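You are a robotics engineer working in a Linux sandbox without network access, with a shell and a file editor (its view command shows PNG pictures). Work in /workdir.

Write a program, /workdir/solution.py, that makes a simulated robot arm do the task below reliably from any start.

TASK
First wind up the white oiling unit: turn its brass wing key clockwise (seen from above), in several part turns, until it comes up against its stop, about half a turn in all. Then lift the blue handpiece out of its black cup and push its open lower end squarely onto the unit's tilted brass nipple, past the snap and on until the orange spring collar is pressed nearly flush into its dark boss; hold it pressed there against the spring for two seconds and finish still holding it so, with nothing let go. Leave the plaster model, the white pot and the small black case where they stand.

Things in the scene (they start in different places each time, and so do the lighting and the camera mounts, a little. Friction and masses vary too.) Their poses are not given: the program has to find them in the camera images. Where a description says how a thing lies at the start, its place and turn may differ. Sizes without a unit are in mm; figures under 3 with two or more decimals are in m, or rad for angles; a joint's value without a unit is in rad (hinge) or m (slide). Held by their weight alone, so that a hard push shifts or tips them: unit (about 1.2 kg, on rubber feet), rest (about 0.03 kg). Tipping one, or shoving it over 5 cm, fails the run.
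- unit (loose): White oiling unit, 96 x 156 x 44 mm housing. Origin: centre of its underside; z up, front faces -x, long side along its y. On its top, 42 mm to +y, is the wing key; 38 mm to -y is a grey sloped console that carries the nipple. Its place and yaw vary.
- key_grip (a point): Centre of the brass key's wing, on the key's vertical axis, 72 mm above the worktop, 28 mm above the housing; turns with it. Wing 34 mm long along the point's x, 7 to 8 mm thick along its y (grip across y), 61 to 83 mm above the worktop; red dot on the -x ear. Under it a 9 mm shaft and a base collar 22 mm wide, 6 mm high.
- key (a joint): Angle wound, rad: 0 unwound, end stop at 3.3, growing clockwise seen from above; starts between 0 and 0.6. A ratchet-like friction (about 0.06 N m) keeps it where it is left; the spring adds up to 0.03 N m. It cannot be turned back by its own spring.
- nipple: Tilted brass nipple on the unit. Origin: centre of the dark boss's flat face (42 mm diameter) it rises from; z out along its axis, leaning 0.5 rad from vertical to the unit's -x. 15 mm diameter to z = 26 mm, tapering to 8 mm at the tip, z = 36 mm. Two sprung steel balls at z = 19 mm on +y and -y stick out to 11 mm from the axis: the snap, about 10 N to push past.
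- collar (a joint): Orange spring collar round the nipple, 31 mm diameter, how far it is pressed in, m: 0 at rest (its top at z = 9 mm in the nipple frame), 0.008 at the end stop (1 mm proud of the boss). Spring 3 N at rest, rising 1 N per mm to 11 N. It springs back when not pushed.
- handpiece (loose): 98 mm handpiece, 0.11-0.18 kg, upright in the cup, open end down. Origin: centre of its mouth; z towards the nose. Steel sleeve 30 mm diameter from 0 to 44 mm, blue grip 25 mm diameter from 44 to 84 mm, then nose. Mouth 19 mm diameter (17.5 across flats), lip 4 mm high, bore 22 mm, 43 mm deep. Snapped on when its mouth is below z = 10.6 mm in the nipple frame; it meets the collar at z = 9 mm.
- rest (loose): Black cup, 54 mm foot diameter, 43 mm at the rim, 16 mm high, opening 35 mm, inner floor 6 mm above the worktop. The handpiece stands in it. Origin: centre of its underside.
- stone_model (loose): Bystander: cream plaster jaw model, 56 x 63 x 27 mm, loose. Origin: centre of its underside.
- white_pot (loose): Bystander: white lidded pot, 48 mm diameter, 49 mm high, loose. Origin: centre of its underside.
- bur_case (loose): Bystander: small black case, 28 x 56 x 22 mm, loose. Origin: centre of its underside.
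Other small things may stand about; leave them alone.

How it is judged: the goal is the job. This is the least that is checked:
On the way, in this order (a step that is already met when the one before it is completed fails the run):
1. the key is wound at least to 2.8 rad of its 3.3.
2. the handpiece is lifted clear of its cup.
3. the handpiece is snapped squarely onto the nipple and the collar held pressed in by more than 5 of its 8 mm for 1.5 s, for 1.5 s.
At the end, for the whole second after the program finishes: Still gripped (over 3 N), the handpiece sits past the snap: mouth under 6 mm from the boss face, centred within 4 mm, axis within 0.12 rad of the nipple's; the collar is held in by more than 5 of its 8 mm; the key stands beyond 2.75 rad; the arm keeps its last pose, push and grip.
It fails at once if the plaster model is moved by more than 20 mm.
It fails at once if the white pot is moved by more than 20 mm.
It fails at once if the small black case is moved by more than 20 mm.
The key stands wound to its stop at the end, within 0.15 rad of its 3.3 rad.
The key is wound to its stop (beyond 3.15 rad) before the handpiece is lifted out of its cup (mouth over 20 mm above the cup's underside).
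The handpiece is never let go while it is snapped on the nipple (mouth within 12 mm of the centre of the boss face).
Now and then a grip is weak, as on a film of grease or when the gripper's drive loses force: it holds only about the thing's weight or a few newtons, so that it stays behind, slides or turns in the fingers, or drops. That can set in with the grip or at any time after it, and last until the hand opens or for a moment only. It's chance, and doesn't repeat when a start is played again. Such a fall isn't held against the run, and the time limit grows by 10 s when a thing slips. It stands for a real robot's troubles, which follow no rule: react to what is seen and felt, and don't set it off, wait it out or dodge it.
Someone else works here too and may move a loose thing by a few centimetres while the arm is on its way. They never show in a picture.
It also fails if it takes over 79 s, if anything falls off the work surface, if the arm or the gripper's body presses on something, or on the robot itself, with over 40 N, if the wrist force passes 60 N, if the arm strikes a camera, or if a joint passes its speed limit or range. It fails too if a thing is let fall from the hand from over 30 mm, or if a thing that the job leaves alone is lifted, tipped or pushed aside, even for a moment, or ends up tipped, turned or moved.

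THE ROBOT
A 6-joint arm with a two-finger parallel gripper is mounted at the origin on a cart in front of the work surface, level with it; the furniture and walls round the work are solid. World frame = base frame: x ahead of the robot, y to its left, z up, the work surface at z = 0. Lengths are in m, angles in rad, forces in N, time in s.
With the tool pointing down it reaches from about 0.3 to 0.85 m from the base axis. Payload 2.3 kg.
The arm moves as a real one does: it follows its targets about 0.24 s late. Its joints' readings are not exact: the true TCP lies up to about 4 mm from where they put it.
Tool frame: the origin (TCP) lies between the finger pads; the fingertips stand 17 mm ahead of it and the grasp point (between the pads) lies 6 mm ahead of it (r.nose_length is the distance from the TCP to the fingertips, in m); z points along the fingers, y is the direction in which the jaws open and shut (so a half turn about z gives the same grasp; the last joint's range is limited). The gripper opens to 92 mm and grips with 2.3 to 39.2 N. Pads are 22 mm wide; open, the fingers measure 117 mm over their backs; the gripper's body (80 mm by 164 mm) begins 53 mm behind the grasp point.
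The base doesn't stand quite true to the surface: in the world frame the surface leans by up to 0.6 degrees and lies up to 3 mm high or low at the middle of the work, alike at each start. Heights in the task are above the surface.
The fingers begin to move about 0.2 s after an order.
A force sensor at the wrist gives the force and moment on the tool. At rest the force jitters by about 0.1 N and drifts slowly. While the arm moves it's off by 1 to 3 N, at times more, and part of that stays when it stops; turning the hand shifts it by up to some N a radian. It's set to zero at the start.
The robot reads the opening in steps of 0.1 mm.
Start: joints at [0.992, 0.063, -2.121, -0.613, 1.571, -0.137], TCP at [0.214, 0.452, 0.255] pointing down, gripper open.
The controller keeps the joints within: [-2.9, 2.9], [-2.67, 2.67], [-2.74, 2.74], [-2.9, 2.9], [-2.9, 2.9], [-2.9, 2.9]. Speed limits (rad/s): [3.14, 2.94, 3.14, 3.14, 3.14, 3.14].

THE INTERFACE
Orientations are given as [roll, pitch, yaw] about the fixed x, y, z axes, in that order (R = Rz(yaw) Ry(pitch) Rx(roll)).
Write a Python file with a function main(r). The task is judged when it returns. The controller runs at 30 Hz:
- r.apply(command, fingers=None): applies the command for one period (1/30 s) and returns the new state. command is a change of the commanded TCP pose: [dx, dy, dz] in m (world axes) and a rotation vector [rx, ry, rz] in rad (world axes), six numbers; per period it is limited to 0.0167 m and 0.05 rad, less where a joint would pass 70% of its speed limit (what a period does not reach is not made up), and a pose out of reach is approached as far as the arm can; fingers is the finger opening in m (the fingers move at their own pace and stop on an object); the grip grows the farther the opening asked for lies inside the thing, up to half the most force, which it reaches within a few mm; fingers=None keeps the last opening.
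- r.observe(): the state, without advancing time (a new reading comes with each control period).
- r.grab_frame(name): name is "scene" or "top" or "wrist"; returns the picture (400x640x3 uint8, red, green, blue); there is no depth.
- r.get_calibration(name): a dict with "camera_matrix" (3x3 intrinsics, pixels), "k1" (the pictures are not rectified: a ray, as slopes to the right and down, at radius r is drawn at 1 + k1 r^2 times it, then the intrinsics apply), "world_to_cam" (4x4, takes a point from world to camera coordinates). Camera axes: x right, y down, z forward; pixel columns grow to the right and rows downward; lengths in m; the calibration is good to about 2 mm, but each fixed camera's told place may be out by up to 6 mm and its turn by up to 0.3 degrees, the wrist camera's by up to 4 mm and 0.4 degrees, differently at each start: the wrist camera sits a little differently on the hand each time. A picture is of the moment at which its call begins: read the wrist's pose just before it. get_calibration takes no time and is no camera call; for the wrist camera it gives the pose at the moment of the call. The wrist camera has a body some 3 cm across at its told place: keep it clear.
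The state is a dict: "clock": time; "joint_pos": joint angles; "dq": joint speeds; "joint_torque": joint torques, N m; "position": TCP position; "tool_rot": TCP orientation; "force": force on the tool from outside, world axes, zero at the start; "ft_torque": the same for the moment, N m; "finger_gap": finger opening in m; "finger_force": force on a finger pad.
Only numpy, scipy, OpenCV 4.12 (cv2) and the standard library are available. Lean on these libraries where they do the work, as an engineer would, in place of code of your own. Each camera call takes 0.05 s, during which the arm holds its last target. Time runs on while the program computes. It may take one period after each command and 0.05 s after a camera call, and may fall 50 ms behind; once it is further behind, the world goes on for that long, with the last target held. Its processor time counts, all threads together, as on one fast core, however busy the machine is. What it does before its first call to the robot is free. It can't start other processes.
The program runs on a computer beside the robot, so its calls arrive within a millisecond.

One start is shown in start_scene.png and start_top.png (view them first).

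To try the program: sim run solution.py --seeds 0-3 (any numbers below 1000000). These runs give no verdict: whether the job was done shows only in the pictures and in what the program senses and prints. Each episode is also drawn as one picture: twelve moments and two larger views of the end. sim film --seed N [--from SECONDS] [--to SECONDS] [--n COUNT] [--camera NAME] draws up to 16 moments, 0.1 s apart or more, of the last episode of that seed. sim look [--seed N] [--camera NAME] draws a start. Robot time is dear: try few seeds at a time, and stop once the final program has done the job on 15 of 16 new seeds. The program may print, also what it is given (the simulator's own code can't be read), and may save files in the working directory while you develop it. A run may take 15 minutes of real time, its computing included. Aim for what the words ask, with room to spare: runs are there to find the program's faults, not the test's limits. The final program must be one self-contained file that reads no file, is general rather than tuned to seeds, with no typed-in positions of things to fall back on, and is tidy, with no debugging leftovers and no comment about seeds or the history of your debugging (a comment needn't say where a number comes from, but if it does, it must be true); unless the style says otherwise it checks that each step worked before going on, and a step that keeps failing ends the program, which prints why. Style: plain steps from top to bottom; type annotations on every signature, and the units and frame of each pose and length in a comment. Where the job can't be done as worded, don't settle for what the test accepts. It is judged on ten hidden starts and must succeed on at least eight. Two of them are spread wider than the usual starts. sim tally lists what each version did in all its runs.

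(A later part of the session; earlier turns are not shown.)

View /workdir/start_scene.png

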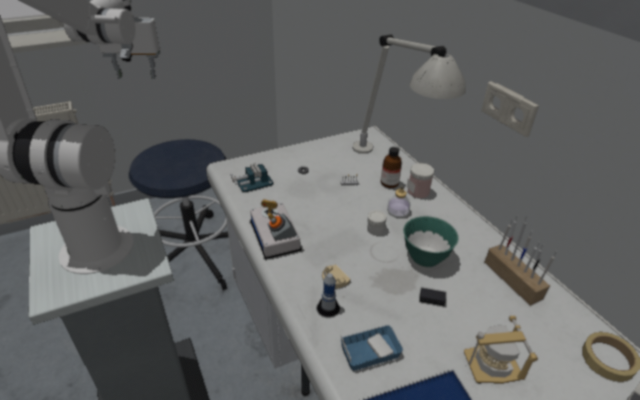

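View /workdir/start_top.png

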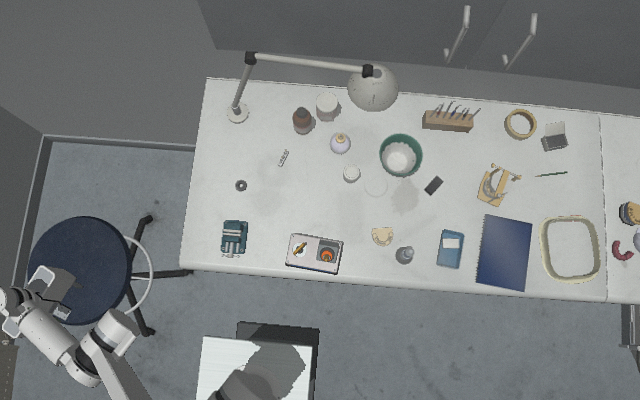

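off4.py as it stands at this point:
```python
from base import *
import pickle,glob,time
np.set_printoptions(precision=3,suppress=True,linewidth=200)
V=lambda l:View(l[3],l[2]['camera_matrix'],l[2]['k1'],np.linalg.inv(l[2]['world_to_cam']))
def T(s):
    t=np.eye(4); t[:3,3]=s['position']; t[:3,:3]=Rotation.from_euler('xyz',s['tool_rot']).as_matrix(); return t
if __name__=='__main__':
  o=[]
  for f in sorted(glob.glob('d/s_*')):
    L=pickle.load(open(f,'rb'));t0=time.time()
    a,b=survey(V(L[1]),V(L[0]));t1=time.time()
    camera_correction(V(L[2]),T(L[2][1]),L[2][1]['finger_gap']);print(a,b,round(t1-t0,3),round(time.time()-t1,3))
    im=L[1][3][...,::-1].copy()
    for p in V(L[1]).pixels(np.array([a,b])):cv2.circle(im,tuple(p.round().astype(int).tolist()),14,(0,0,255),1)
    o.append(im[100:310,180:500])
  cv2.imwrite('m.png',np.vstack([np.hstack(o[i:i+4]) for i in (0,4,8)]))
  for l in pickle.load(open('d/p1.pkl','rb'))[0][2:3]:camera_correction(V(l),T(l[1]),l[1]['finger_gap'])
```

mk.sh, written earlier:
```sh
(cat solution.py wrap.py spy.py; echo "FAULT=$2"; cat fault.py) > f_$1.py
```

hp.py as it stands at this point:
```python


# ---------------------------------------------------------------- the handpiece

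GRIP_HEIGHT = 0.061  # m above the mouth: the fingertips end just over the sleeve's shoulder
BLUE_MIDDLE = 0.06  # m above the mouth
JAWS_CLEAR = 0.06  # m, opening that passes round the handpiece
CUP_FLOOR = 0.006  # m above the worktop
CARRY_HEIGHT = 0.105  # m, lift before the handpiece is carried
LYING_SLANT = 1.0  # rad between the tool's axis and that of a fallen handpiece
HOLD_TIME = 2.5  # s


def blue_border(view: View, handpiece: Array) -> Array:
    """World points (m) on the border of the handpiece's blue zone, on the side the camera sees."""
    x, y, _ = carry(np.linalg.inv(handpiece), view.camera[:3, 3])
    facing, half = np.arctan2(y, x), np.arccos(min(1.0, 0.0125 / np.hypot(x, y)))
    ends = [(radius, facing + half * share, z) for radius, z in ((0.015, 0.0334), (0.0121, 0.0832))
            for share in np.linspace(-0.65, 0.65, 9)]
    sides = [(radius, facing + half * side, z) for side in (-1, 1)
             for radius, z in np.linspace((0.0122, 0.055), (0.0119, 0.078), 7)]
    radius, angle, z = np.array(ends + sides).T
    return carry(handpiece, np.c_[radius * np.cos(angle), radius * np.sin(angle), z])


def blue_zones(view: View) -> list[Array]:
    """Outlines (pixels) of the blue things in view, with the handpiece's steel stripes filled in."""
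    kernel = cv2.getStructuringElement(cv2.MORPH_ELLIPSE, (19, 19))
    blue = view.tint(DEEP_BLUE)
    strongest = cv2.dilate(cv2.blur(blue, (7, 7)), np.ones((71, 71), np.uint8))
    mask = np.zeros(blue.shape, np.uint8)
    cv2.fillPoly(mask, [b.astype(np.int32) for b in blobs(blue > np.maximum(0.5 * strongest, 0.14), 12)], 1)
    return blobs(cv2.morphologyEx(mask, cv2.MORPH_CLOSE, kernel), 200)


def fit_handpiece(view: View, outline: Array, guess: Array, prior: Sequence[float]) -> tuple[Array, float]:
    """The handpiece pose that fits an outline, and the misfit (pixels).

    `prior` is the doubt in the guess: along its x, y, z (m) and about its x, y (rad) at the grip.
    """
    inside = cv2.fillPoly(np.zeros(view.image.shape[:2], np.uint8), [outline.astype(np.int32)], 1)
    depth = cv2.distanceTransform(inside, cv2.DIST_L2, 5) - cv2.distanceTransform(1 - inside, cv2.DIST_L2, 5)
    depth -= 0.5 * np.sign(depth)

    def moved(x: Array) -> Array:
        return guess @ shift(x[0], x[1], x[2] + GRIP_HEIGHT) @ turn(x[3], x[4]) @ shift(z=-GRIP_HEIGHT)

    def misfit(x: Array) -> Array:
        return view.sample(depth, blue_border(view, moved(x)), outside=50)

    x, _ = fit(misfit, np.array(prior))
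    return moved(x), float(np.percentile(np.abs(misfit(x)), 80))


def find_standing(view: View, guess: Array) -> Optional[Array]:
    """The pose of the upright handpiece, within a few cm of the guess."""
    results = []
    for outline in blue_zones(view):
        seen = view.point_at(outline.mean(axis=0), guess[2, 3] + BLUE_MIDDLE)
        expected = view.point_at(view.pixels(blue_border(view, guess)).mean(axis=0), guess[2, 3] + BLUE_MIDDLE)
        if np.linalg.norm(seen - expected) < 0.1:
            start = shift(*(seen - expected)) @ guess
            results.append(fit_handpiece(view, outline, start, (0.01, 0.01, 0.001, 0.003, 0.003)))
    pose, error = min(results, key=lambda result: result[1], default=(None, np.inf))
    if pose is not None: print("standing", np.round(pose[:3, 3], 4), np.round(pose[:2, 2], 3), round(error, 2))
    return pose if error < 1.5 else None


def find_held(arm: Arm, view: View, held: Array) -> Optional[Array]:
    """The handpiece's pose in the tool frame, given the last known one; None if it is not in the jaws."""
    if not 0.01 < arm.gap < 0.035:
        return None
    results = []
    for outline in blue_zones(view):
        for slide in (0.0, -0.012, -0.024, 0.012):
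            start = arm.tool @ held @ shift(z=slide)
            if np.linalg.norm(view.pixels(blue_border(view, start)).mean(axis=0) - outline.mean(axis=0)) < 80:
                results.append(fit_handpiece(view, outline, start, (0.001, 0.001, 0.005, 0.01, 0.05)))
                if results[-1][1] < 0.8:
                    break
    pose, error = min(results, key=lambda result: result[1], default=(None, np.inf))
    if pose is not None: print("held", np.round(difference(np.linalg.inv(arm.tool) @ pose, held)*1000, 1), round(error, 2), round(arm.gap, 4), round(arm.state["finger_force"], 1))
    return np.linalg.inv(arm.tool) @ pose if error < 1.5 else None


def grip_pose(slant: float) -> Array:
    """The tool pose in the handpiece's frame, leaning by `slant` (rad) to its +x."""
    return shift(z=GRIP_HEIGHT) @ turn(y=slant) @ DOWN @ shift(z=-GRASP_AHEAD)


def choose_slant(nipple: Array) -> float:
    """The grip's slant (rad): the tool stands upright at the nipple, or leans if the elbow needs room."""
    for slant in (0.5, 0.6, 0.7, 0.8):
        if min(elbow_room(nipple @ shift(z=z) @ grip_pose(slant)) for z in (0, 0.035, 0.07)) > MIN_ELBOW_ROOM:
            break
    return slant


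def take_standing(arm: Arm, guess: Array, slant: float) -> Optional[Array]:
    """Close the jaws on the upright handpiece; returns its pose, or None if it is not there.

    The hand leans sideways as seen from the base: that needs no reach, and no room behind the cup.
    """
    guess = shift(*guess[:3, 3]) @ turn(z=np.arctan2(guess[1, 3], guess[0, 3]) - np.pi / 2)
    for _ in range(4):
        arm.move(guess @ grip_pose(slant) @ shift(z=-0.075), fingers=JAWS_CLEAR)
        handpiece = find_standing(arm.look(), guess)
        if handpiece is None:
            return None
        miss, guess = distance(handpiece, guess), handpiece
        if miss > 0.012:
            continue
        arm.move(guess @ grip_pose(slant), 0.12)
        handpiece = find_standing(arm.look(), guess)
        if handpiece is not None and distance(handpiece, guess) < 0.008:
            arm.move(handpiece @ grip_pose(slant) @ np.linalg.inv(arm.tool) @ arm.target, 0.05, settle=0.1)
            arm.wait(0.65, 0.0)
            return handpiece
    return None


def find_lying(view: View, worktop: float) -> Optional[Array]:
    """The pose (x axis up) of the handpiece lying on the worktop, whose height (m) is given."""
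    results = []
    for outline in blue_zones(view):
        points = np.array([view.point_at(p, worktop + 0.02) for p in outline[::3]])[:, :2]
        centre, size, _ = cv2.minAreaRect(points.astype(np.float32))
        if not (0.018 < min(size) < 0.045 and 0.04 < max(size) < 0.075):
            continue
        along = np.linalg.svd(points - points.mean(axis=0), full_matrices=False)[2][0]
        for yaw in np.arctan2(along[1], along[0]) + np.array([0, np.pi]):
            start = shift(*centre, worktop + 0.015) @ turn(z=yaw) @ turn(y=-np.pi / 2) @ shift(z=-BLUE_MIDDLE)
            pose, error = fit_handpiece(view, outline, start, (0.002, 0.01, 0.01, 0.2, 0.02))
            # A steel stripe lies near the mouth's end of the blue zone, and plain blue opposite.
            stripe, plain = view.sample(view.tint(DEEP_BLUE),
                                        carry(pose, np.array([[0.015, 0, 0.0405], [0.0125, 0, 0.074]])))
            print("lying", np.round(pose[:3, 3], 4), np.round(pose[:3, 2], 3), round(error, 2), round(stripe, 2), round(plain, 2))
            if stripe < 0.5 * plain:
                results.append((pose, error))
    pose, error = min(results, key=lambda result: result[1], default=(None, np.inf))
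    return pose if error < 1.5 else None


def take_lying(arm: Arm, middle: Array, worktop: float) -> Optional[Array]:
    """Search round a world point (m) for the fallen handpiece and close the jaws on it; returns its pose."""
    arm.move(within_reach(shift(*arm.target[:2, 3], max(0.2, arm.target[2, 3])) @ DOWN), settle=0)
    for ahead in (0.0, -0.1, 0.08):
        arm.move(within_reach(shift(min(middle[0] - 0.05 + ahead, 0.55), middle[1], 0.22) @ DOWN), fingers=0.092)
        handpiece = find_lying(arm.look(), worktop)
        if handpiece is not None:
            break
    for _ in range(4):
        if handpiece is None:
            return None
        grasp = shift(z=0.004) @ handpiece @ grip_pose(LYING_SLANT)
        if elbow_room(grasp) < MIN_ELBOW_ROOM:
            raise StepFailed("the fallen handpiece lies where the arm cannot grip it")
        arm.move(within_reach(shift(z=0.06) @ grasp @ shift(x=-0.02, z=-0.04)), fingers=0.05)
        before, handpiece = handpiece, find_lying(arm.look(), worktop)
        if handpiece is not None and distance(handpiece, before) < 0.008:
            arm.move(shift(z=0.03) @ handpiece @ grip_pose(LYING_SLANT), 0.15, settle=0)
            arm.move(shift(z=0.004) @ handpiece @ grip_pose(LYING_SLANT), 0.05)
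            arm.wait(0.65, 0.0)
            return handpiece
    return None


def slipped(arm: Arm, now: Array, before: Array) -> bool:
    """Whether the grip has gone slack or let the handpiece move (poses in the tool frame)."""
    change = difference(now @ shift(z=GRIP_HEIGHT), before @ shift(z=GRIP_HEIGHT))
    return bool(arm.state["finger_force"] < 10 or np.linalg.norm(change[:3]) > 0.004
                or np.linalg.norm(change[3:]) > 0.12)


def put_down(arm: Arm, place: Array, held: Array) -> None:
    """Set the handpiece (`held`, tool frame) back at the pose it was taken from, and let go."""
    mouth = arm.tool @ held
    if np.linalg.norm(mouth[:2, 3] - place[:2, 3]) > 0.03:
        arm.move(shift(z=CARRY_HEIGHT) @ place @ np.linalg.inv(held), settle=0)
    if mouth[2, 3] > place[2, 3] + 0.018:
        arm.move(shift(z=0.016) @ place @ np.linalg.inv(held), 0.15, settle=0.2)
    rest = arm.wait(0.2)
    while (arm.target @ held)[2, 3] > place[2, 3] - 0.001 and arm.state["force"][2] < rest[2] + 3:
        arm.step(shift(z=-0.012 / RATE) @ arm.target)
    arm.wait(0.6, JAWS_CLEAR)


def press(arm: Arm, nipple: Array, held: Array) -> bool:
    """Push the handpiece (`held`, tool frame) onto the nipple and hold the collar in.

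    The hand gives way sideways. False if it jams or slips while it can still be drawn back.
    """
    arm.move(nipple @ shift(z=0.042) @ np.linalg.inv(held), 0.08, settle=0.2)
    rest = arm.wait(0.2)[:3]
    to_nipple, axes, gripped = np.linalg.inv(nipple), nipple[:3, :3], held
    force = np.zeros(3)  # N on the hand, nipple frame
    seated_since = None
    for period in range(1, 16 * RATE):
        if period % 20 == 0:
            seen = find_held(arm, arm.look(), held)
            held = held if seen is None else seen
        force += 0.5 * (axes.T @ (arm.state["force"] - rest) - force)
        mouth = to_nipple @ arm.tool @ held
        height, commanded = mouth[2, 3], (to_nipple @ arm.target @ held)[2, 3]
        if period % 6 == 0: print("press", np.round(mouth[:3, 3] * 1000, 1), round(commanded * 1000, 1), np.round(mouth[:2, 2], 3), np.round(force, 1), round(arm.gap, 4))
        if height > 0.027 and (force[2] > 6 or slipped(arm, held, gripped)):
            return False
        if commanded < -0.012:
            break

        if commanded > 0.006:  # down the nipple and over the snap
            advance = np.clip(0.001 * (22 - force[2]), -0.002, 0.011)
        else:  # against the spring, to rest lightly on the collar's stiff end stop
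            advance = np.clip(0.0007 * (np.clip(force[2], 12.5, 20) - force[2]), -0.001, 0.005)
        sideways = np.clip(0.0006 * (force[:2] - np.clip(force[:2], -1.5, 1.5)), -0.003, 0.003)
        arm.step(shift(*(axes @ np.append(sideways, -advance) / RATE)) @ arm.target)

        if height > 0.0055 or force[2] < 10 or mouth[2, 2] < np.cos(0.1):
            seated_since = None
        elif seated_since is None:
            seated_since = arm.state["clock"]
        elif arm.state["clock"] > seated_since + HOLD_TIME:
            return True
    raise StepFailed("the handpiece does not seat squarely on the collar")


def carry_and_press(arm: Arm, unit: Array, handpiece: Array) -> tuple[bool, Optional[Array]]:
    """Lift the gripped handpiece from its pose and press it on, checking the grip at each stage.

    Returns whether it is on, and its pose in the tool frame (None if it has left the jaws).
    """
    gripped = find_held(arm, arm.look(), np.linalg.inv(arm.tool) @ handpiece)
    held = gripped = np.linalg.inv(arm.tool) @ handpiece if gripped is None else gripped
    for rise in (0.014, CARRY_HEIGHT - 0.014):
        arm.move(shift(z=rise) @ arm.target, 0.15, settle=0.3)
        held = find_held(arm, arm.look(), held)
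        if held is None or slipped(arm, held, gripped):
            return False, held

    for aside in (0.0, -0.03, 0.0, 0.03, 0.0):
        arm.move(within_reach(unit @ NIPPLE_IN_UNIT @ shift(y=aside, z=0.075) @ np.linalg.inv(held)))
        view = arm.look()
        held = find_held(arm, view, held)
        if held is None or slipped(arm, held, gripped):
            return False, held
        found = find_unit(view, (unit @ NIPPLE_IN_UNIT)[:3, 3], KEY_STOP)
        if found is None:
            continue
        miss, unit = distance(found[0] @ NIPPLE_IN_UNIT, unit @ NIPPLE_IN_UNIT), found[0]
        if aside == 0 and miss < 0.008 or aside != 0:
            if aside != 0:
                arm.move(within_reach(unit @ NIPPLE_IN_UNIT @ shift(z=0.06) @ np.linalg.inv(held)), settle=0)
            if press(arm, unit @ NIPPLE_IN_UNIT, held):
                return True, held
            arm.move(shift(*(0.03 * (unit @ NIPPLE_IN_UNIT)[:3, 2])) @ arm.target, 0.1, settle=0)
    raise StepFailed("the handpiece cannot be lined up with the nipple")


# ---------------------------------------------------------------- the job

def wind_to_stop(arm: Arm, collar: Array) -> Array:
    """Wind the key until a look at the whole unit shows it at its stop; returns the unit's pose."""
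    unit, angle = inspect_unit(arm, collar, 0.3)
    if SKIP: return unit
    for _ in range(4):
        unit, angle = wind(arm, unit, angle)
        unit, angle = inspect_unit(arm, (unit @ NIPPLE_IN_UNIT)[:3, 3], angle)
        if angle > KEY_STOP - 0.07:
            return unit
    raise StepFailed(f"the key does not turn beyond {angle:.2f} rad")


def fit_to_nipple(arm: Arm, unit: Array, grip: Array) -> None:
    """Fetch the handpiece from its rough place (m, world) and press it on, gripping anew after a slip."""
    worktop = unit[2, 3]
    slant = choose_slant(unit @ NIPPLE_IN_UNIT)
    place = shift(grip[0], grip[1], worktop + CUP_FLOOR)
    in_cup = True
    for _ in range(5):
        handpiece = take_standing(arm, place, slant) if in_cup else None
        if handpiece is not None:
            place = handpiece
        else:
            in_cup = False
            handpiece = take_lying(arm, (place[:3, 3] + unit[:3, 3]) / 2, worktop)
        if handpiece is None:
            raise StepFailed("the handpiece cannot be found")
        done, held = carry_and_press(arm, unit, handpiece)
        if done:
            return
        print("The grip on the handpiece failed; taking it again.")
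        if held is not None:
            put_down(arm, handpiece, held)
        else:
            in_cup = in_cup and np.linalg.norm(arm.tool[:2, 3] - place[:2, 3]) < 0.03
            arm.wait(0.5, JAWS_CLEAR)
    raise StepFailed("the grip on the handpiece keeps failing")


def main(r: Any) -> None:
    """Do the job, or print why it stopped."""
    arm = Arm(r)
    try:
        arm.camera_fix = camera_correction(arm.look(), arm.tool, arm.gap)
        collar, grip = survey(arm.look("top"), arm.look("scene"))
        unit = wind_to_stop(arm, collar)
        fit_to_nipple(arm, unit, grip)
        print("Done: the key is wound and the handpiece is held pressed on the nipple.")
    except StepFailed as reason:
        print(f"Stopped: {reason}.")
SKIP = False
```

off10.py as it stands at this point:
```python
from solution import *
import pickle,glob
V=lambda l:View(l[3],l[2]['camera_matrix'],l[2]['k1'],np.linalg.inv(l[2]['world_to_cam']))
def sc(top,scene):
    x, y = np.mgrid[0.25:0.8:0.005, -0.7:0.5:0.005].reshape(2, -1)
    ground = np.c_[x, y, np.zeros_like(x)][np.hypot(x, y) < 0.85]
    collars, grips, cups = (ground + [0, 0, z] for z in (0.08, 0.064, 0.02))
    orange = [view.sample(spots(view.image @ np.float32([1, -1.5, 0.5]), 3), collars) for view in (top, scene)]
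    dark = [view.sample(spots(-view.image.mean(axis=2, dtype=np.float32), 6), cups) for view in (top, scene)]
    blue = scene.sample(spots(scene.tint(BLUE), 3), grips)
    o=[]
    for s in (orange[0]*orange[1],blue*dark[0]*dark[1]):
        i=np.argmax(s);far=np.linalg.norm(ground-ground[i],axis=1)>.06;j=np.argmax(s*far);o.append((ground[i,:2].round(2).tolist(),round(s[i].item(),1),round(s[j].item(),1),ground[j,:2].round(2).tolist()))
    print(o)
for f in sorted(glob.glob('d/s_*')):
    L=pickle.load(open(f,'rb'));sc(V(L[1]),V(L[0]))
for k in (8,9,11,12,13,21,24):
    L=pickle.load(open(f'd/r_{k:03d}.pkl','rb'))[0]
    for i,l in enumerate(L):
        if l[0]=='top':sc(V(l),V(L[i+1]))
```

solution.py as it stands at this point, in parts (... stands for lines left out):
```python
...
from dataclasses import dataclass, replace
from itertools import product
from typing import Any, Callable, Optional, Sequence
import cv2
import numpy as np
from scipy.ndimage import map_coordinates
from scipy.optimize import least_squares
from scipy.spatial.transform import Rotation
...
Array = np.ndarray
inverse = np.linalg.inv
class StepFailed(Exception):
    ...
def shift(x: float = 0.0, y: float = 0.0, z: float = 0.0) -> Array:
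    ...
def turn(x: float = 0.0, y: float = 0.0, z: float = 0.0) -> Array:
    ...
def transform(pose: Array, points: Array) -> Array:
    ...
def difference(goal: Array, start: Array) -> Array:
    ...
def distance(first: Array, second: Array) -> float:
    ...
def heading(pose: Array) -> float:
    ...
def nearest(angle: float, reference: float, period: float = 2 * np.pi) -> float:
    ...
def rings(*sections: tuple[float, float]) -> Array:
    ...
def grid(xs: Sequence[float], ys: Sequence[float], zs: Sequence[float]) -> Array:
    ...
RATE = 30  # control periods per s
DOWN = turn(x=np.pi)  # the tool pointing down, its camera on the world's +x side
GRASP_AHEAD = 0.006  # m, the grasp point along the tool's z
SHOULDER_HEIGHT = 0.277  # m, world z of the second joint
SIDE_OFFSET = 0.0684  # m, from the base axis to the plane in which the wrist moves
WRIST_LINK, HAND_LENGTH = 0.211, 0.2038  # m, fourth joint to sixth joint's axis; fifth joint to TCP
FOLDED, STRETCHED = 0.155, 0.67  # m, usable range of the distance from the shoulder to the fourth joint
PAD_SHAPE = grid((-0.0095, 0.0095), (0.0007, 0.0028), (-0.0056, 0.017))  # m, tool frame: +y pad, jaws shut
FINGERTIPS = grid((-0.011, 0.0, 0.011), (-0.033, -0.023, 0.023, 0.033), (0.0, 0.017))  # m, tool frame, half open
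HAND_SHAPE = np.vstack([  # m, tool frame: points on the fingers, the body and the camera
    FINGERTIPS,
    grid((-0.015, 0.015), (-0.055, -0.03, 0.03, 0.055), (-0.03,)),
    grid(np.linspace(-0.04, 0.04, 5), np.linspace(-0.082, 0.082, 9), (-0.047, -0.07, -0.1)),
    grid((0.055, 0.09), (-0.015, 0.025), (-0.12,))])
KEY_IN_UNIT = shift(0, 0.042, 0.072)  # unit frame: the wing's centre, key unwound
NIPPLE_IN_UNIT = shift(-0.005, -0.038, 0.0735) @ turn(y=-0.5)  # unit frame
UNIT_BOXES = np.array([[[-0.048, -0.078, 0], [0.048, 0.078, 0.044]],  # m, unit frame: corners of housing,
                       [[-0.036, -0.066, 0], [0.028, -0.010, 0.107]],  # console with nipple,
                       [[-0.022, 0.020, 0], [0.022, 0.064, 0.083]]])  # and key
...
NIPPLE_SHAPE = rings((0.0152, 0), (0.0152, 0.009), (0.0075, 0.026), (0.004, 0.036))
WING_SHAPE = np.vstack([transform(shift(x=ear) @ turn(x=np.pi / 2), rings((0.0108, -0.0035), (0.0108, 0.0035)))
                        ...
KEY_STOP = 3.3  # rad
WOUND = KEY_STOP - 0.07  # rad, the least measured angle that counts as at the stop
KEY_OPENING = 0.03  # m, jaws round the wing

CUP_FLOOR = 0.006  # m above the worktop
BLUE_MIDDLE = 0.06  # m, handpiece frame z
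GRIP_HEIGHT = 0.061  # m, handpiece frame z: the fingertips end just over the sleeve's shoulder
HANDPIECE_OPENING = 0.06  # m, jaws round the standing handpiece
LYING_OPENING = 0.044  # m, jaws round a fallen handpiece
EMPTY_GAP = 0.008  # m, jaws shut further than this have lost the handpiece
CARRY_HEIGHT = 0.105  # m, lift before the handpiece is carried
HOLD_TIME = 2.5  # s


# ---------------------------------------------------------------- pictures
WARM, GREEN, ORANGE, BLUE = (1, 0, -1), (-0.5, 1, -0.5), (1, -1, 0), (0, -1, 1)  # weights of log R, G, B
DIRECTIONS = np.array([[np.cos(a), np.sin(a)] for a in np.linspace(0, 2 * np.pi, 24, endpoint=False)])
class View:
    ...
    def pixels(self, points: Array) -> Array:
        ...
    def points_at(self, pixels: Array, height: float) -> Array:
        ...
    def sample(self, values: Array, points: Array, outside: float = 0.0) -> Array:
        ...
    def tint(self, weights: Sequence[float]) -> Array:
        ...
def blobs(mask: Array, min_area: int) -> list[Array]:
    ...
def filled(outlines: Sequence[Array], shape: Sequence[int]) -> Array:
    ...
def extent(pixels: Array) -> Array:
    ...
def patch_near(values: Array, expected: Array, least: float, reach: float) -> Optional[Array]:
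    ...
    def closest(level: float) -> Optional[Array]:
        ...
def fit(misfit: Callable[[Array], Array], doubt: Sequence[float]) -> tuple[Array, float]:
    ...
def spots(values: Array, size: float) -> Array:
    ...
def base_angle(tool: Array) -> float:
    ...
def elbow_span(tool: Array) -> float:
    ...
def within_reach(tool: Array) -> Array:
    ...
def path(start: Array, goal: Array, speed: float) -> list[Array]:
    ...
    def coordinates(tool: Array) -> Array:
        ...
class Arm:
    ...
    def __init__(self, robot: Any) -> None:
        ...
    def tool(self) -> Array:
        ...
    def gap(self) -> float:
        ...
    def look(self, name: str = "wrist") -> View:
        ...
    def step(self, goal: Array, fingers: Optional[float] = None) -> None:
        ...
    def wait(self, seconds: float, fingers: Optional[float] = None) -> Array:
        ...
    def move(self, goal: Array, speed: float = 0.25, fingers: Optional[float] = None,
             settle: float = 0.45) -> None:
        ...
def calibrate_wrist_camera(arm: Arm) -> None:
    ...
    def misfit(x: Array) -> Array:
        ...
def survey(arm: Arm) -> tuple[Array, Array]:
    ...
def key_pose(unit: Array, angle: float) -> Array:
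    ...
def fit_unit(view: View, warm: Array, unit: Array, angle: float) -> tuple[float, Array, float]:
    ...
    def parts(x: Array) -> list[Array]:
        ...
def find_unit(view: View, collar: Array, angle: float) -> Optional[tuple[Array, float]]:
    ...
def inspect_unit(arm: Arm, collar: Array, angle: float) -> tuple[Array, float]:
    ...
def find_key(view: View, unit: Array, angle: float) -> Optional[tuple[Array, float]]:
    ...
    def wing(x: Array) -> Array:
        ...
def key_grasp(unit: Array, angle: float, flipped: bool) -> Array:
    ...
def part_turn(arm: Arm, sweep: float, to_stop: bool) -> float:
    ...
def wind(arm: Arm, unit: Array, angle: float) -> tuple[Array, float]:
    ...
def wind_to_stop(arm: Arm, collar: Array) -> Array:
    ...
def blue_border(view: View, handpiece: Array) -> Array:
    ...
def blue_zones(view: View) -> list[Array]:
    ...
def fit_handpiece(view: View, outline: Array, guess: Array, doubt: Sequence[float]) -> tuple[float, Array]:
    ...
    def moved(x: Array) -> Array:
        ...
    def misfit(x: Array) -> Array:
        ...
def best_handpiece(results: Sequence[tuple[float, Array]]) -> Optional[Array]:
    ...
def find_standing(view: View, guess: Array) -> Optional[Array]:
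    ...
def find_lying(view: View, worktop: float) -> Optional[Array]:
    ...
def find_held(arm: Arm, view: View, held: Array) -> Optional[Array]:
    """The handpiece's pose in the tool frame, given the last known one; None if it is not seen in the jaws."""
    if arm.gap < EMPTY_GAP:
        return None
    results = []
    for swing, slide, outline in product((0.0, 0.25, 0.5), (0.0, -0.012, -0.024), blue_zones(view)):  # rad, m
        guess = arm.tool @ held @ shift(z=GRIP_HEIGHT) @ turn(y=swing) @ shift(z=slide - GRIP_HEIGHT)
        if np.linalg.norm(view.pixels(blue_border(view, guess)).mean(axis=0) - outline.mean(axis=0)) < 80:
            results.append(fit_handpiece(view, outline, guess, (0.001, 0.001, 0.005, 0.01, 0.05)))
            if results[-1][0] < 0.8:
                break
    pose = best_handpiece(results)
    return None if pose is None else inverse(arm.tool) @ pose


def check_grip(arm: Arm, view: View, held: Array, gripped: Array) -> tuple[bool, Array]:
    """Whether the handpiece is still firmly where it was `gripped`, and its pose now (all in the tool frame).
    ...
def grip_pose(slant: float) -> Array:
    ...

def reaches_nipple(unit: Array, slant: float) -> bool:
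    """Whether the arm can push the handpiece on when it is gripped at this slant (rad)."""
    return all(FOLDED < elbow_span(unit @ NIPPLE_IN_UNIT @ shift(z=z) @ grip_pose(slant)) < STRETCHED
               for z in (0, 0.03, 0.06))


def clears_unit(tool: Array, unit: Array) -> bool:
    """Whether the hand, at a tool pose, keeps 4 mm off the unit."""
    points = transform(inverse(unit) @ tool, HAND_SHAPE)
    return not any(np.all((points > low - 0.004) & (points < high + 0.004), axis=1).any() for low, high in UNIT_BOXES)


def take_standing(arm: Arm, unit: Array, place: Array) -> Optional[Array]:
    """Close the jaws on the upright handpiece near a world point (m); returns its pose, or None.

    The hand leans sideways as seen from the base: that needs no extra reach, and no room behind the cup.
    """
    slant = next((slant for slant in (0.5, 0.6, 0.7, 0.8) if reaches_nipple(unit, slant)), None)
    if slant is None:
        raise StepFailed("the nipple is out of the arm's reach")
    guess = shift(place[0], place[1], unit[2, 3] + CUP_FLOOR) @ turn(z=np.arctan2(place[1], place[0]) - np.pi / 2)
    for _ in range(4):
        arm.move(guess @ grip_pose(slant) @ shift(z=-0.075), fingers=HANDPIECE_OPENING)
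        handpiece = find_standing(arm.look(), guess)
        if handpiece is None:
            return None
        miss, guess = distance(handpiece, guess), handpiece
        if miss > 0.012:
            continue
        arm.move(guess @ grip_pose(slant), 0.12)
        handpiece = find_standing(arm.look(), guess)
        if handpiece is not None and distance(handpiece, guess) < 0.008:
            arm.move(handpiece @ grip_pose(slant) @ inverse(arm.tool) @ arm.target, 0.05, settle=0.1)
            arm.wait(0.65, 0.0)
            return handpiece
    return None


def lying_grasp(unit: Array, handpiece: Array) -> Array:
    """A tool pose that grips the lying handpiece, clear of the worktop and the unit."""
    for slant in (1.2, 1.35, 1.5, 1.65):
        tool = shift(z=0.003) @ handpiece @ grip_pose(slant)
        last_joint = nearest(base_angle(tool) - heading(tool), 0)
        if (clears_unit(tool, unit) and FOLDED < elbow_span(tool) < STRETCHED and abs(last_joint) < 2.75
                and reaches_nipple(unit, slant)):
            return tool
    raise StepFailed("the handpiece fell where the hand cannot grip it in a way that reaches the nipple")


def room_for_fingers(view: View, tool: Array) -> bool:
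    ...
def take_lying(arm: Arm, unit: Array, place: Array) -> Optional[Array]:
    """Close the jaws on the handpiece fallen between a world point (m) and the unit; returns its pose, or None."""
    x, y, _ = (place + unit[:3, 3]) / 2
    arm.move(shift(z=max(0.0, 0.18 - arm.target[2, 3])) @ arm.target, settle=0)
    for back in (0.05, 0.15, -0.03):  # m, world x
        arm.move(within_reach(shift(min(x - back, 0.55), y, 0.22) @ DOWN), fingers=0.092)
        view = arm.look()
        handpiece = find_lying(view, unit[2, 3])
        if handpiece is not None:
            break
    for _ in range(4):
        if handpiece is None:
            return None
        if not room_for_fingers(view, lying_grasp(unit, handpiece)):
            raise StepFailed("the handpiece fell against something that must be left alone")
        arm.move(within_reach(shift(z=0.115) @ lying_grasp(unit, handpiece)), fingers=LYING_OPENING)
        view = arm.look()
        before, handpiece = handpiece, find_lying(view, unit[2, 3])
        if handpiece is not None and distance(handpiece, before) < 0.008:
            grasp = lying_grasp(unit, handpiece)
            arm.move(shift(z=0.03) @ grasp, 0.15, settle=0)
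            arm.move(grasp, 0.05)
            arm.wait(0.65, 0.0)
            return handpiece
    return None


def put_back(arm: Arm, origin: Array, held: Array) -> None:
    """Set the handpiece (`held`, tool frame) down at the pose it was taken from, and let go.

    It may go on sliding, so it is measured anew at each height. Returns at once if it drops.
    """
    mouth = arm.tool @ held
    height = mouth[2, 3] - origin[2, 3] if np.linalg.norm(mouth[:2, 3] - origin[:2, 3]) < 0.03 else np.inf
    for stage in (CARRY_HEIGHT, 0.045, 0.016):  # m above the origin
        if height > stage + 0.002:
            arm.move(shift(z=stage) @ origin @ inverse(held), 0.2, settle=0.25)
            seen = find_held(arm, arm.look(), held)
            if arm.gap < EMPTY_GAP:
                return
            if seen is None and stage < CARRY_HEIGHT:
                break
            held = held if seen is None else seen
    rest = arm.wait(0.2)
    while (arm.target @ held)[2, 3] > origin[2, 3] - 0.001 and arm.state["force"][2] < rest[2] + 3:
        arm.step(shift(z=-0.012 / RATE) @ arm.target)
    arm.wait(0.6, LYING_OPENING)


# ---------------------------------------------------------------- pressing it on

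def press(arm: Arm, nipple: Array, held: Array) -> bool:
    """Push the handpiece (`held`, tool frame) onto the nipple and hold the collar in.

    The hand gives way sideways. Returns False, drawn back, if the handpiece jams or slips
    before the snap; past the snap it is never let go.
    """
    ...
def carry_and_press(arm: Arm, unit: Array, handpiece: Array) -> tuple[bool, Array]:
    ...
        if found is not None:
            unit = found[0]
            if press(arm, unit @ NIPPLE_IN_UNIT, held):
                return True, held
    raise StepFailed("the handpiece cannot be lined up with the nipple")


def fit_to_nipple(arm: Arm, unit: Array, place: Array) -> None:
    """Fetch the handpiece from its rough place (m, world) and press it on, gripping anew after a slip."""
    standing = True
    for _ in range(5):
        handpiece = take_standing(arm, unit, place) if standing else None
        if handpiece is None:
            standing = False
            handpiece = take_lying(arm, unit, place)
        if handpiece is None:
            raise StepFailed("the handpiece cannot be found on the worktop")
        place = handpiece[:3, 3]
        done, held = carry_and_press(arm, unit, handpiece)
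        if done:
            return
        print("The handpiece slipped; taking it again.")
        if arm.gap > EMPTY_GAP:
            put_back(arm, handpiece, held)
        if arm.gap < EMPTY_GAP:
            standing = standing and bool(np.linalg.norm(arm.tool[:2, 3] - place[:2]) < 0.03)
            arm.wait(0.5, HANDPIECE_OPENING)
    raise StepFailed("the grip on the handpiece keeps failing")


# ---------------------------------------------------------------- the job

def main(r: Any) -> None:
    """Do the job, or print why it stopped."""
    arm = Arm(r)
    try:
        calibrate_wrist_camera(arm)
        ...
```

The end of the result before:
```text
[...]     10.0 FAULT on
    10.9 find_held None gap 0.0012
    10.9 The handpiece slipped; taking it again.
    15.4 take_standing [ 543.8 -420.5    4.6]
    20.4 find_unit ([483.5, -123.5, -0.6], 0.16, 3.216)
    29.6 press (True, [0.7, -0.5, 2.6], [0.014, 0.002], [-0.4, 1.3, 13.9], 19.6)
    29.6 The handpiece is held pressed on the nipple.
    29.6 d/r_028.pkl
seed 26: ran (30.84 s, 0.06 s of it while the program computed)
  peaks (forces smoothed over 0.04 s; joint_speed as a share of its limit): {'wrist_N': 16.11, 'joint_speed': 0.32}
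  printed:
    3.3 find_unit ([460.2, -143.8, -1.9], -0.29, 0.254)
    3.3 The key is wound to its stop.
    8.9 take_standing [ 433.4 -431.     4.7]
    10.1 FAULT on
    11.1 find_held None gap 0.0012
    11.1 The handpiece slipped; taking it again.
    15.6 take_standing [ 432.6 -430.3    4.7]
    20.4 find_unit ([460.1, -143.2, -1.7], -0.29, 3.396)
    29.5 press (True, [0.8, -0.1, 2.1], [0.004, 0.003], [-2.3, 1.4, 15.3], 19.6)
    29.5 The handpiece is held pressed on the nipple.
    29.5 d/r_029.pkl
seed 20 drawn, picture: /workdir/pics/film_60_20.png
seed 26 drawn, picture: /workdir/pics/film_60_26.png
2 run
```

```bash
cd /workdir; python3 - <<'E'
s=open('solution.py').read()
def rep(a,b,n=1):
    global s
    assert s.count(a)==n,(a,s.count(a)); s=s.replace(a,b)
def cut(a,b):
    global s
    i=s.index(a); j=s.index(b,i); t=s[i:j]; s=s[:i]+s[j:]; return t
rep('''    pose = best_handpiece(results)
    return None if pose is None else inverse(arm.tool) @ pose
''','''    pose = best_handpiece(results)
    if pose is None:
        return None
    x, y, z = transform(inverse(pose) @ arm.tool, np.array([0, 0, GRASP_AHEAD]))  # m, handpiece frame
    return inverse(arm.tool) @ pose if np.hypot(x, y) < 0.014 and 0.03 < z < 0.105 else None
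''')
rep('''PAD_SHAPE = grid(''','''WRIST_MAX_X = 0.66  # m, world: tall things stand behind the work, so a leaning wrist stays short of this
PAD_SHAPE = grid(''')
rep('''LYING_OPENING = 0.044''','''LYING_SLANT = 1.1  # rad, between the tool and a lying handpiece that is to be stood up
LYING_OPENING = 0.044''')
cut('def clears_unit','def take_standing')
cut('def lying_grasp','def put_back')
rep('''# ---------------------------------------------------------------- pressing it on
''','''# ---------------------------------------------------------------- standing a fallen handpiece up

def hand_fits(tool: Array, unit: Array) -> bool:
    """Whether the arm can take a tool pose, with the hand 4 mm or more off the unit."""
    points = transform(inverse(unit) @ tool, HAND_SHAPE)
    touches = any(np.all((points > low - 0.004) & (points < high + 0.004), axis=1).any() for low, high in UNIT_BOXES)
    last_joint = nearest(base_angle(tool) - heading(tool), 0)
    wrist_x = transform(tool, np.array([0, 0, -0.26]))[0]
    return not touches and FOLDED < elbow_span(tool) < STRETCHED and abs(last_joint) < 2.5 and wrist_x < WRIST_MAX_X


def clutter(view: View) -> Array:
    """A map that is 1 where the picture shows something cream or black, as the plaster, the case and the cup are."""
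    brightness = view.image.max(axis=2)
    return ((view.tint(WARM) > 0.3) | (brightness < 0.22 * np.percentile(brightness, 80))).astype(np.float32)


def lying_grasp(handpiece: Array, slant: float) -> Array:
    """The tool pose that grips the lying handpiece at a slant (rad), the fingertips off the worktop."""
    return shift(z=0.003) @ handpiece @ grip_pose(slant)


def plan_pick_up(view: View, unit: Array, cup: Array, handpiece: Array) -> tuple[float, Array]:
    """The slant (rad) at which to grip the lying handpiece, and the pose at which to set it down.

    That is the pose `cup` if there is room for a slanted grip. Otherwise the handpiece is gripped
    from straight above and laid down nearby, where there is room.
    """
    taken = clutter(view)

    def can_grip(pose: Array, slant: float) -> bool:
        tool = lying_grasp(pose, slant)
        return hand_fits(tool, unit) and view.sample(taken, transform(tool, FINGERTIPS), outside=1).sum() < 3

    if can_grip(handpiece, LYING_SLANT):
        return LYING_SLANT, cup
    upright = [slant for slant in (np.pi / 2, -np.pi / 2) if can_grip(handpiece, slant)]
    body = grid((0.0,), (-0.022, 0.0, 0.022), np.linspace(-0.008, 0.106, 9))  # m, handpiece frame, with a margin
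    changes = product((0.0, 0.03), (0.0, -0.03, 0.03, -0.06, 0.06, -0.09), np.arange(-3, 3.1, 0.5))  # m, m, rad
    for dx, dy, yaw in sorted(changes, key=lambda c: np.hypot(c[0], c[1]) + 0.02 * abs(c[2])) if upright else []:
        spot = shift(dx, dy) @ handpiece @ shift(z=GRIP_HEIGHT) @ turn(x=yaw) @ shift(z=-GRIP_HEIGHT)
        points = transform(spot, body)
        off_unit = np.any(np.abs(transform(inverse(unit), points)[:, :2]) > UNIT_BOXES[0, 1, :2], axis=1).all()
        off_cup = np.linalg.norm(points[:, :2] - cup[:2, 3], axis=1).min() > 0.03
        if (off_unit and off_cup and view.sample(taken, points, outside=1).sum() < 1
                and all(can_grip(shift(y=error) @ spot, LYING_SLANT) for error in (-0.006, 0.006))
                and can_grip(spot, upright[0])):
            return upright[0], spot
    raise StepFailed("the handpiece fell where the hand cannot grip it without touching other things")


def search_worktop(arm: Arm, unit: Array, near: Array) -> tuple[View, Array]:
    """Look from high up round a world point (m) for the lying handpiece; returns the picture and its pose."""
    arm.move(shift(z=max(0.0, 0.15 - arm.target[2, 3])) @ arm.target, settle=0)
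    for back in (0.06, 0.15, -0.03):  # m, world x
        arm.move(within_reach(shift(min(near[0] - back, 0.55), near[1], 0.2) @ DOWN), fingers=0.092)
        view = arm.look()
        handpiece = find_lying(view, unit[2, 3])
        if handpiece is not None:
            return view, handpiece
    raise StepFailed("the handpiece cannot be found on the worktop")


def stand_up(arm: Arm, unit: Array, cup: Array) -> None:
    """Find the fallen handpiece and set it back at its pose in the cup."""
    near = (cup[:3, 3] + unit[:3, 3]) / 2
    for _ in range(4):
        view, planned = search_worktop(arm, unit, near)
        near = planned[:3, 3]
        slant, destination = plan_pick_up(view, unit, cup, planned)
        arm.move(within_reach(shift(z=0.115) @ lying_grasp(planned, slant)), fingers=LYING_OPENING)
        handpiece = find_lying(arm.look(), unit[2, 3])
        if handpiece is None or distance(handpiece, planned) > 0.012:
            continue  # it is still rolling
        arm.move(shift(z=0.03) @ lying_grasp(handpiece, slant), 0.15, settle=0)
        arm.move(lying_grasp(handpiece, slant), 0.06)
        arm.wait(0.65, 0.0)
        held = inverse(arm.tool) @ handpiece
        arm.move(shift(z=CARRY_HEIGHT) @ arm.target, 0.15, settle=0.2)
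        if put_back(arm, destination, held) and destination is cup:
            return
    raise StepFailed("the fallen handpiece cannot be stood in its cup")


# ---------------------------------------------------------------- pressing it on
''')
rep('''def put_back(arm: Arm, origin: Array, held: Array) -> None:
    """Set the handpiece (`held`, tool frame) down at the pose it was taken from, and let go.

    It may go on sliding, so it is measured anew at each height. Returns at once if it drops.
    """
    mouth = arm.tool @ held
    height = mouth[2, 3] - origin[2, 3] if np.linalg.norm(mouth[:2, 3] - origin[:2, 3]) < 0.03 else np.inf
    for stage in (CARRY_HEIGHT, 0.045, 0.016):  # m above the origin
''','''def put_back(arm: Arm, place: Array, held: Array) -> bool:
    """Set the handpiece (`held`, tool frame) down at a pose and let go; False if it has dropped.

    It may go on sliding, so it is measured anew at each height.
    """
    mouth = arm.tool @ held
    height = mouth[2, 3] - place[2, 3] if np.linalg.norm(mouth[:2, 3] - place[:2, 3]) < 0.01 else np.inf
    for stage in (CARRY_HEIGHT, 0.045, 0.016):  # m above the place
        if arm.gap < EMPTY_GAP:
            return False
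''')
rep('''shift(z=stage) @ origin @''','''shift(z=stage) @ place @''')
rep('''            if arm.gap < EMPTY_GAP:
                return
''','')
rep("> origin[2, 3] - 0.001","> place[2, 3] - 0.001")
rep('''    arm.wait(0.6, LYING_OPENING)
''','''    arm.wait(0.6, LYING_OPENING)
    return True
''')
cut('def fit_to_nipple','# ---------------------------------------------------------------- the job')
rep('''# ---------------------------------------------------------------- the job''','''def fit_to_nipple(arm: Arm, unit: Array, grip: Array) -> None:
    """Fetch the handpiece from its rough place (m, world) and press it on, gripping anew after a slip.

    At the cup the hand leans sideways as seen from the base: that needs no extra reach, and no room behind.
    """
    slant = next((slant for slant in (0.5, 0.6, 0.7, 0.8) if reaches_nipple(unit, slant)), None)
    if slant is None:
        raise StepFailed("the nipple is out of the arm's reach")
    cup = shift(grip[0], grip[1], unit[2, 3] + CUP_FLOOR) @ turn(z=np.arctan2(grip[1], grip[0]) - np.pi / 2)
    for _ in range(5):
        handpiece = take_standing(arm, cup, slant)
        if handpiece is not None:
            cup = handpiece
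            done, held = carry_and_press(arm, unit, handpiece)
            if done:
                return
            print("The handpiece slipped; taking it again.")
            if put_back(arm, cup, held) or np.linalg.norm(arm.tool[:2, 3] - cup[:2, 3]) < 0.04:
                continue
        print("The handpiece has fallen; standing it in its cup.")
        stand_up(arm, unit, cup)
    raise StepFailed("the grip on the handpiece keeps failing")


# ---------------------------------------------------------------- the job''')
cut('def take_standing','    for _ in range(4):\n        arm.move(guess')
rep('    for _ in range(4):\n        arm.move(guess','''def take_standing(arm: Arm, guess: Array, slant: float) -> Optional[Array]:
    """Close the jaws at a slant (rad) on the upright handpiece near a pose; returns its pose, or None."""
    for _ in range(4):
        arm.move(guess''')
rep('''    arm.move(guess @ grip_pose(slant) @ shift(z=-0.075), fingers=HANDPIECE_OPENING)''','''    arm.move(guess @ grip_pose(slant) @ shift(z=-0.075), fingers=HANDPIECE_OPENING)''')
open('solution.py','w').write(s)
E
sed -i "s/^_spy('lying_grasp'.*/_spy('plan_pick_up',lambda o,a:(round(o[0],2),_r(o[1][:3,3]),np.round(o[1][:3,2],2)));_spy('put_back',lambda o,a:o)/" spy.py
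cat > off12.py <<'E'
from solution import *
import pickle,time
from off4 import V as V0,T
import solution
V=lambda l:View(l[3],l[2]['camera_matrix'],l[2]['k1'],np.linalg.inv(l[2]['world_to_cam']))
for k,u,cup in ((17,(.534,-.1176,.128),(.553,-.3226)),(19,(.534,-.1176,.128),(.553,-.3226)),(25,(.5435,-.139,.31),(.5075,-.455)),(26,(.496,-.094,-.32),(.5126,-.3556)),(27,(.608,-.2216,-.22),(.512,-.4417))):
    L=pickle.load(open(f'd/r_{k:03d}.pkl','rb'))[0];l=[l for l in L if l[1]['position'][2]>.21 and l[1]['clock']>12][0]
    v=V(l);h=find_lying(v,-.002);t=time.time()
    try:o=plan_pick_up(v,shift(u[0],u[1],-.002)@turn(z=u[2]),shift(*cup,.004),h);print(k,h[:3,3].round(3),h[:3,2].round(2),round(o[0],2),o[1][:3,3].round(3),o[1][:3,2].round(2),time.time()-t)
    except StepFailed as e:print(k,e,time.time()-t)
E
python3 off12.py; sh mk.sh drop "('hp',3.2,.4,.03)"; sim run f_drop.py --seeds 23,10,21
```

```text
17 the handpiece fell where the hand cannot grip it without touching other things 0.018743038177490234
19 the handpiece fell where the hand cannot grip it without touching other things 0.027387142181396484
25 the handpiece fell where the hand cannot grip it without touching other things 0.020022869110107422
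26 the handpiece fell where the hand cannot grip it without touching other things 0.020248889923095703
27 the handpiece fell where the hand cannot grip it without touching other things 0.017415285110473633
seed 23: stopped at 89.00 s: out of time (89.0 s, 0.52 s of it while the program computed)
  peaks (forces smoothed over 0.04 s; joint_speed as a share of its limit): {'wrist_N': 11.11, 'joint_speed': 0.65}; upsets: ['unit was moved 27 mm at 1.8 s']
  printed:
    3.0 find_unit ([608.2, 5.0, -2.1], 0.03, 0.502)
    3.0 The key is wound to its stop.
    8.5 take_standing [ 564.9 -363.5    4.1]
    11.0 FAULT on
    13.4 find_held None gap 0.0004
    13.4 The handpiece slipped; taking it again.
    13.4 put_back False
    13.4 The handpiece has fallen; standing it in its cup.
    15.4 find_lying (array([ 526.6, -282.4,   12.2]), array([-0.95,  0.3 , -0.02]))
    15.4 plan_pick_up (1.1, array([ 564.9, -363.5,    4.1]), array([ 0., -0.,  1.]))
    16.9 find_lying (array([ 527.5, -282.9,   12.3]), array([-0.95,  0.31, -0.01]))
    23.9 find_held (array([ 1.4, -6.5,  0.7, -5.6, 21.8, 10.8]), 19.3)
    27.8 put_back True
    29.3 find_standing None
    29.3 take_standing None
    29.3 The handpiece has fallen; standing it in its cup.
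    32.3 find_lying (array([ 515.8, -338. ,   20. ]), array([-0.35, -0.93, -0.13]))
    32.3 plan_pick_up (1.1, array([ 564.9, -363.5,    4.1]), array([ 0., -0.,  1.]))
    34.3 find_lying (array([ 514.2, -340.1,   13.7]), array([-0.34, -0.94, -0.02]))
    42.5 find_held None gap 0.0269
    43.8 find_held None gap 0.0269
    48.1 put_back True
    49.6 find_standing None
    49.6 take_standing None
    49.6 The handpiece has fallen; standing it in its cup.
    52.6 find_lying (array([ 553.3, -381. ,   21.1]), array([-0.53, -0.83, -0.15]))
    52.6 plan_pick_up (1.1, array([ 564.9, -363.5,    4.1]), array([ 0., -0.,  1.]))
    54.8 find_lying (array([ 553.2, -382.9,    8.2]), array([-0.55, -0.84,  0.01]))
    57.1 find_lying (array([ 551.9, -382.7,   17.6]), array([-0.54, -0.84, -0.1 ]))
    57.1 plan_pick_up (1.1, array([ 564.9, -363.5,    4.1]), array([ 0., -0.,  1.]))
    58.9 find_lying (array([ 553.5, -383.4,   12.7]), array([-0.55, -0.83, -0.02]))
    66.8 find_held (array([  2.1,   0.7,   4.1,   6.2,  87.3, -16.8]), 19.6)
    70.7 put_back True
    72.2 find_standing None
    72.2 take_standing None
    72.2 The handpiece has fallen; standing it in its cup.
    75.3 find_lying (array([ 579.8, -410.9,   14.2]), array([-0.97, -0.23, -0.03]))
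    75.3 plan_pick_up (1.1, array([ 564.9, -363.5,    4.1]), array([ 0., -0.,  1.]))
    77.3 find_lying (array([ 579.5, -413. ,   11.6]), array([-0.97, -0.23, -0.01]))
    85.0 find_held None gap 0.0246
    86.2 find_held None gap 0.0246
seed 10: ran (17.12 s, 0.05 s of it while the program computed)
  peaks (forces smoothed over 0.04 s; joint_speed as a share of its limit): {'wrist_N': 1.7, 'joint_speed': 0.34}
  printed:
    3.7 find_unit ([608.2, -221.6, -2.4], -0.22, 0.325)
    3.7 The key is wound to its stop.
    9.2 take_standing [ 511.9 -441.7    4.2]
    11.8 FAULT on
    14.0 find_held None gap 0.0004
    14.0 The handpiece slipped; taking it again.
    14.0 put_back False
    14.0 The handpiece has fallen; standing it in its cup.
    15.8 find_lying (array([ 524.3, -350.1,   10.9]), array([-0.  ,  1.  , -0.01]))
    15.8 Stopped: the handpiece fell where the hand cannot grip it without touching other things.
    15.8 d/r_030.pkl
seed 21: ran (49.38 s, 0.09 s of it while the program computed)
  peaks (forces smoothed over 0.04 s; joint_speed as a share of its limit): {'wrist_N': 10.2, 'joint_speed': 0.48}
  printed:
    3.3 find_unit ([543.5, -139.1, -1.4], 0.31, 0.019)
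    3.3 The key is wound to its stop.
    8.8 take_standing [ 507.5 -455.     4.2]
    11.4 FAULT on
    14.0 find_held None gap 0.0004
    14.0 The handpiece slipped; taking it again.
    14.0 put_back False
    14.0 The handpiece has fallen; standing it in its cup.
    15.8 find_lying (array([ 506.9, -353.7,   11.9]), array([ 0.2 ,  0.98, -0.01]))
    15.8 plan_pick_up (1.57, array([ 506.9, -383.7,   11.9]), array([ 0.2 ,  0.98, -0.01]))
    18.1 find_lying (array([ 507.2, -355. ,   16.7]), array([ 0.19,  0.98, -0.06]))
    23.5 find_held (array([ 1. , -0.2,  0. ,  0. , 17.1, -5.4]), 19.6)
    27.7 put_back True
    31.0 find_lying (array([ 508.3, -381.6,   14.3]), array([ 0.2 ,  0.98, -0.05]))
    31.0 plan_pick_up (1.1, array([ 507.5, -455. ,    4.2]), array([0., 0., 1.]))
    33.3 find_lying (array([ 508.3, -382.8,   12.2]), array([0.19, 0.98, 0.  ]))
    39.9 find_held (array([ 0.4, -0.3,  1.2,  0.5, 44.8, -1.1]), 19.6)
    43.4 put_back True
    44.8 find_standing None
    44.8 take_standing None
    44.8 The handpiece has fallen; standing it in its cup.
    48.0 find_lying (array([ 553.9, -479.6,   15.8]), array([ 0.26, -0.96, -0.06]))
    48.0 Stopped: the handpiece fell where the hand cannot grip it without touching other things.
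    48.0 d/r_031.pkl
seed 10 drawn, picture: /workdir/pics/film_63_10.png
seed 21 drawn, picture: /workdir/pics/film_63_21.png
seed 23 drawn, picture: /workdir/pics/film_63_23.png
3 run
```

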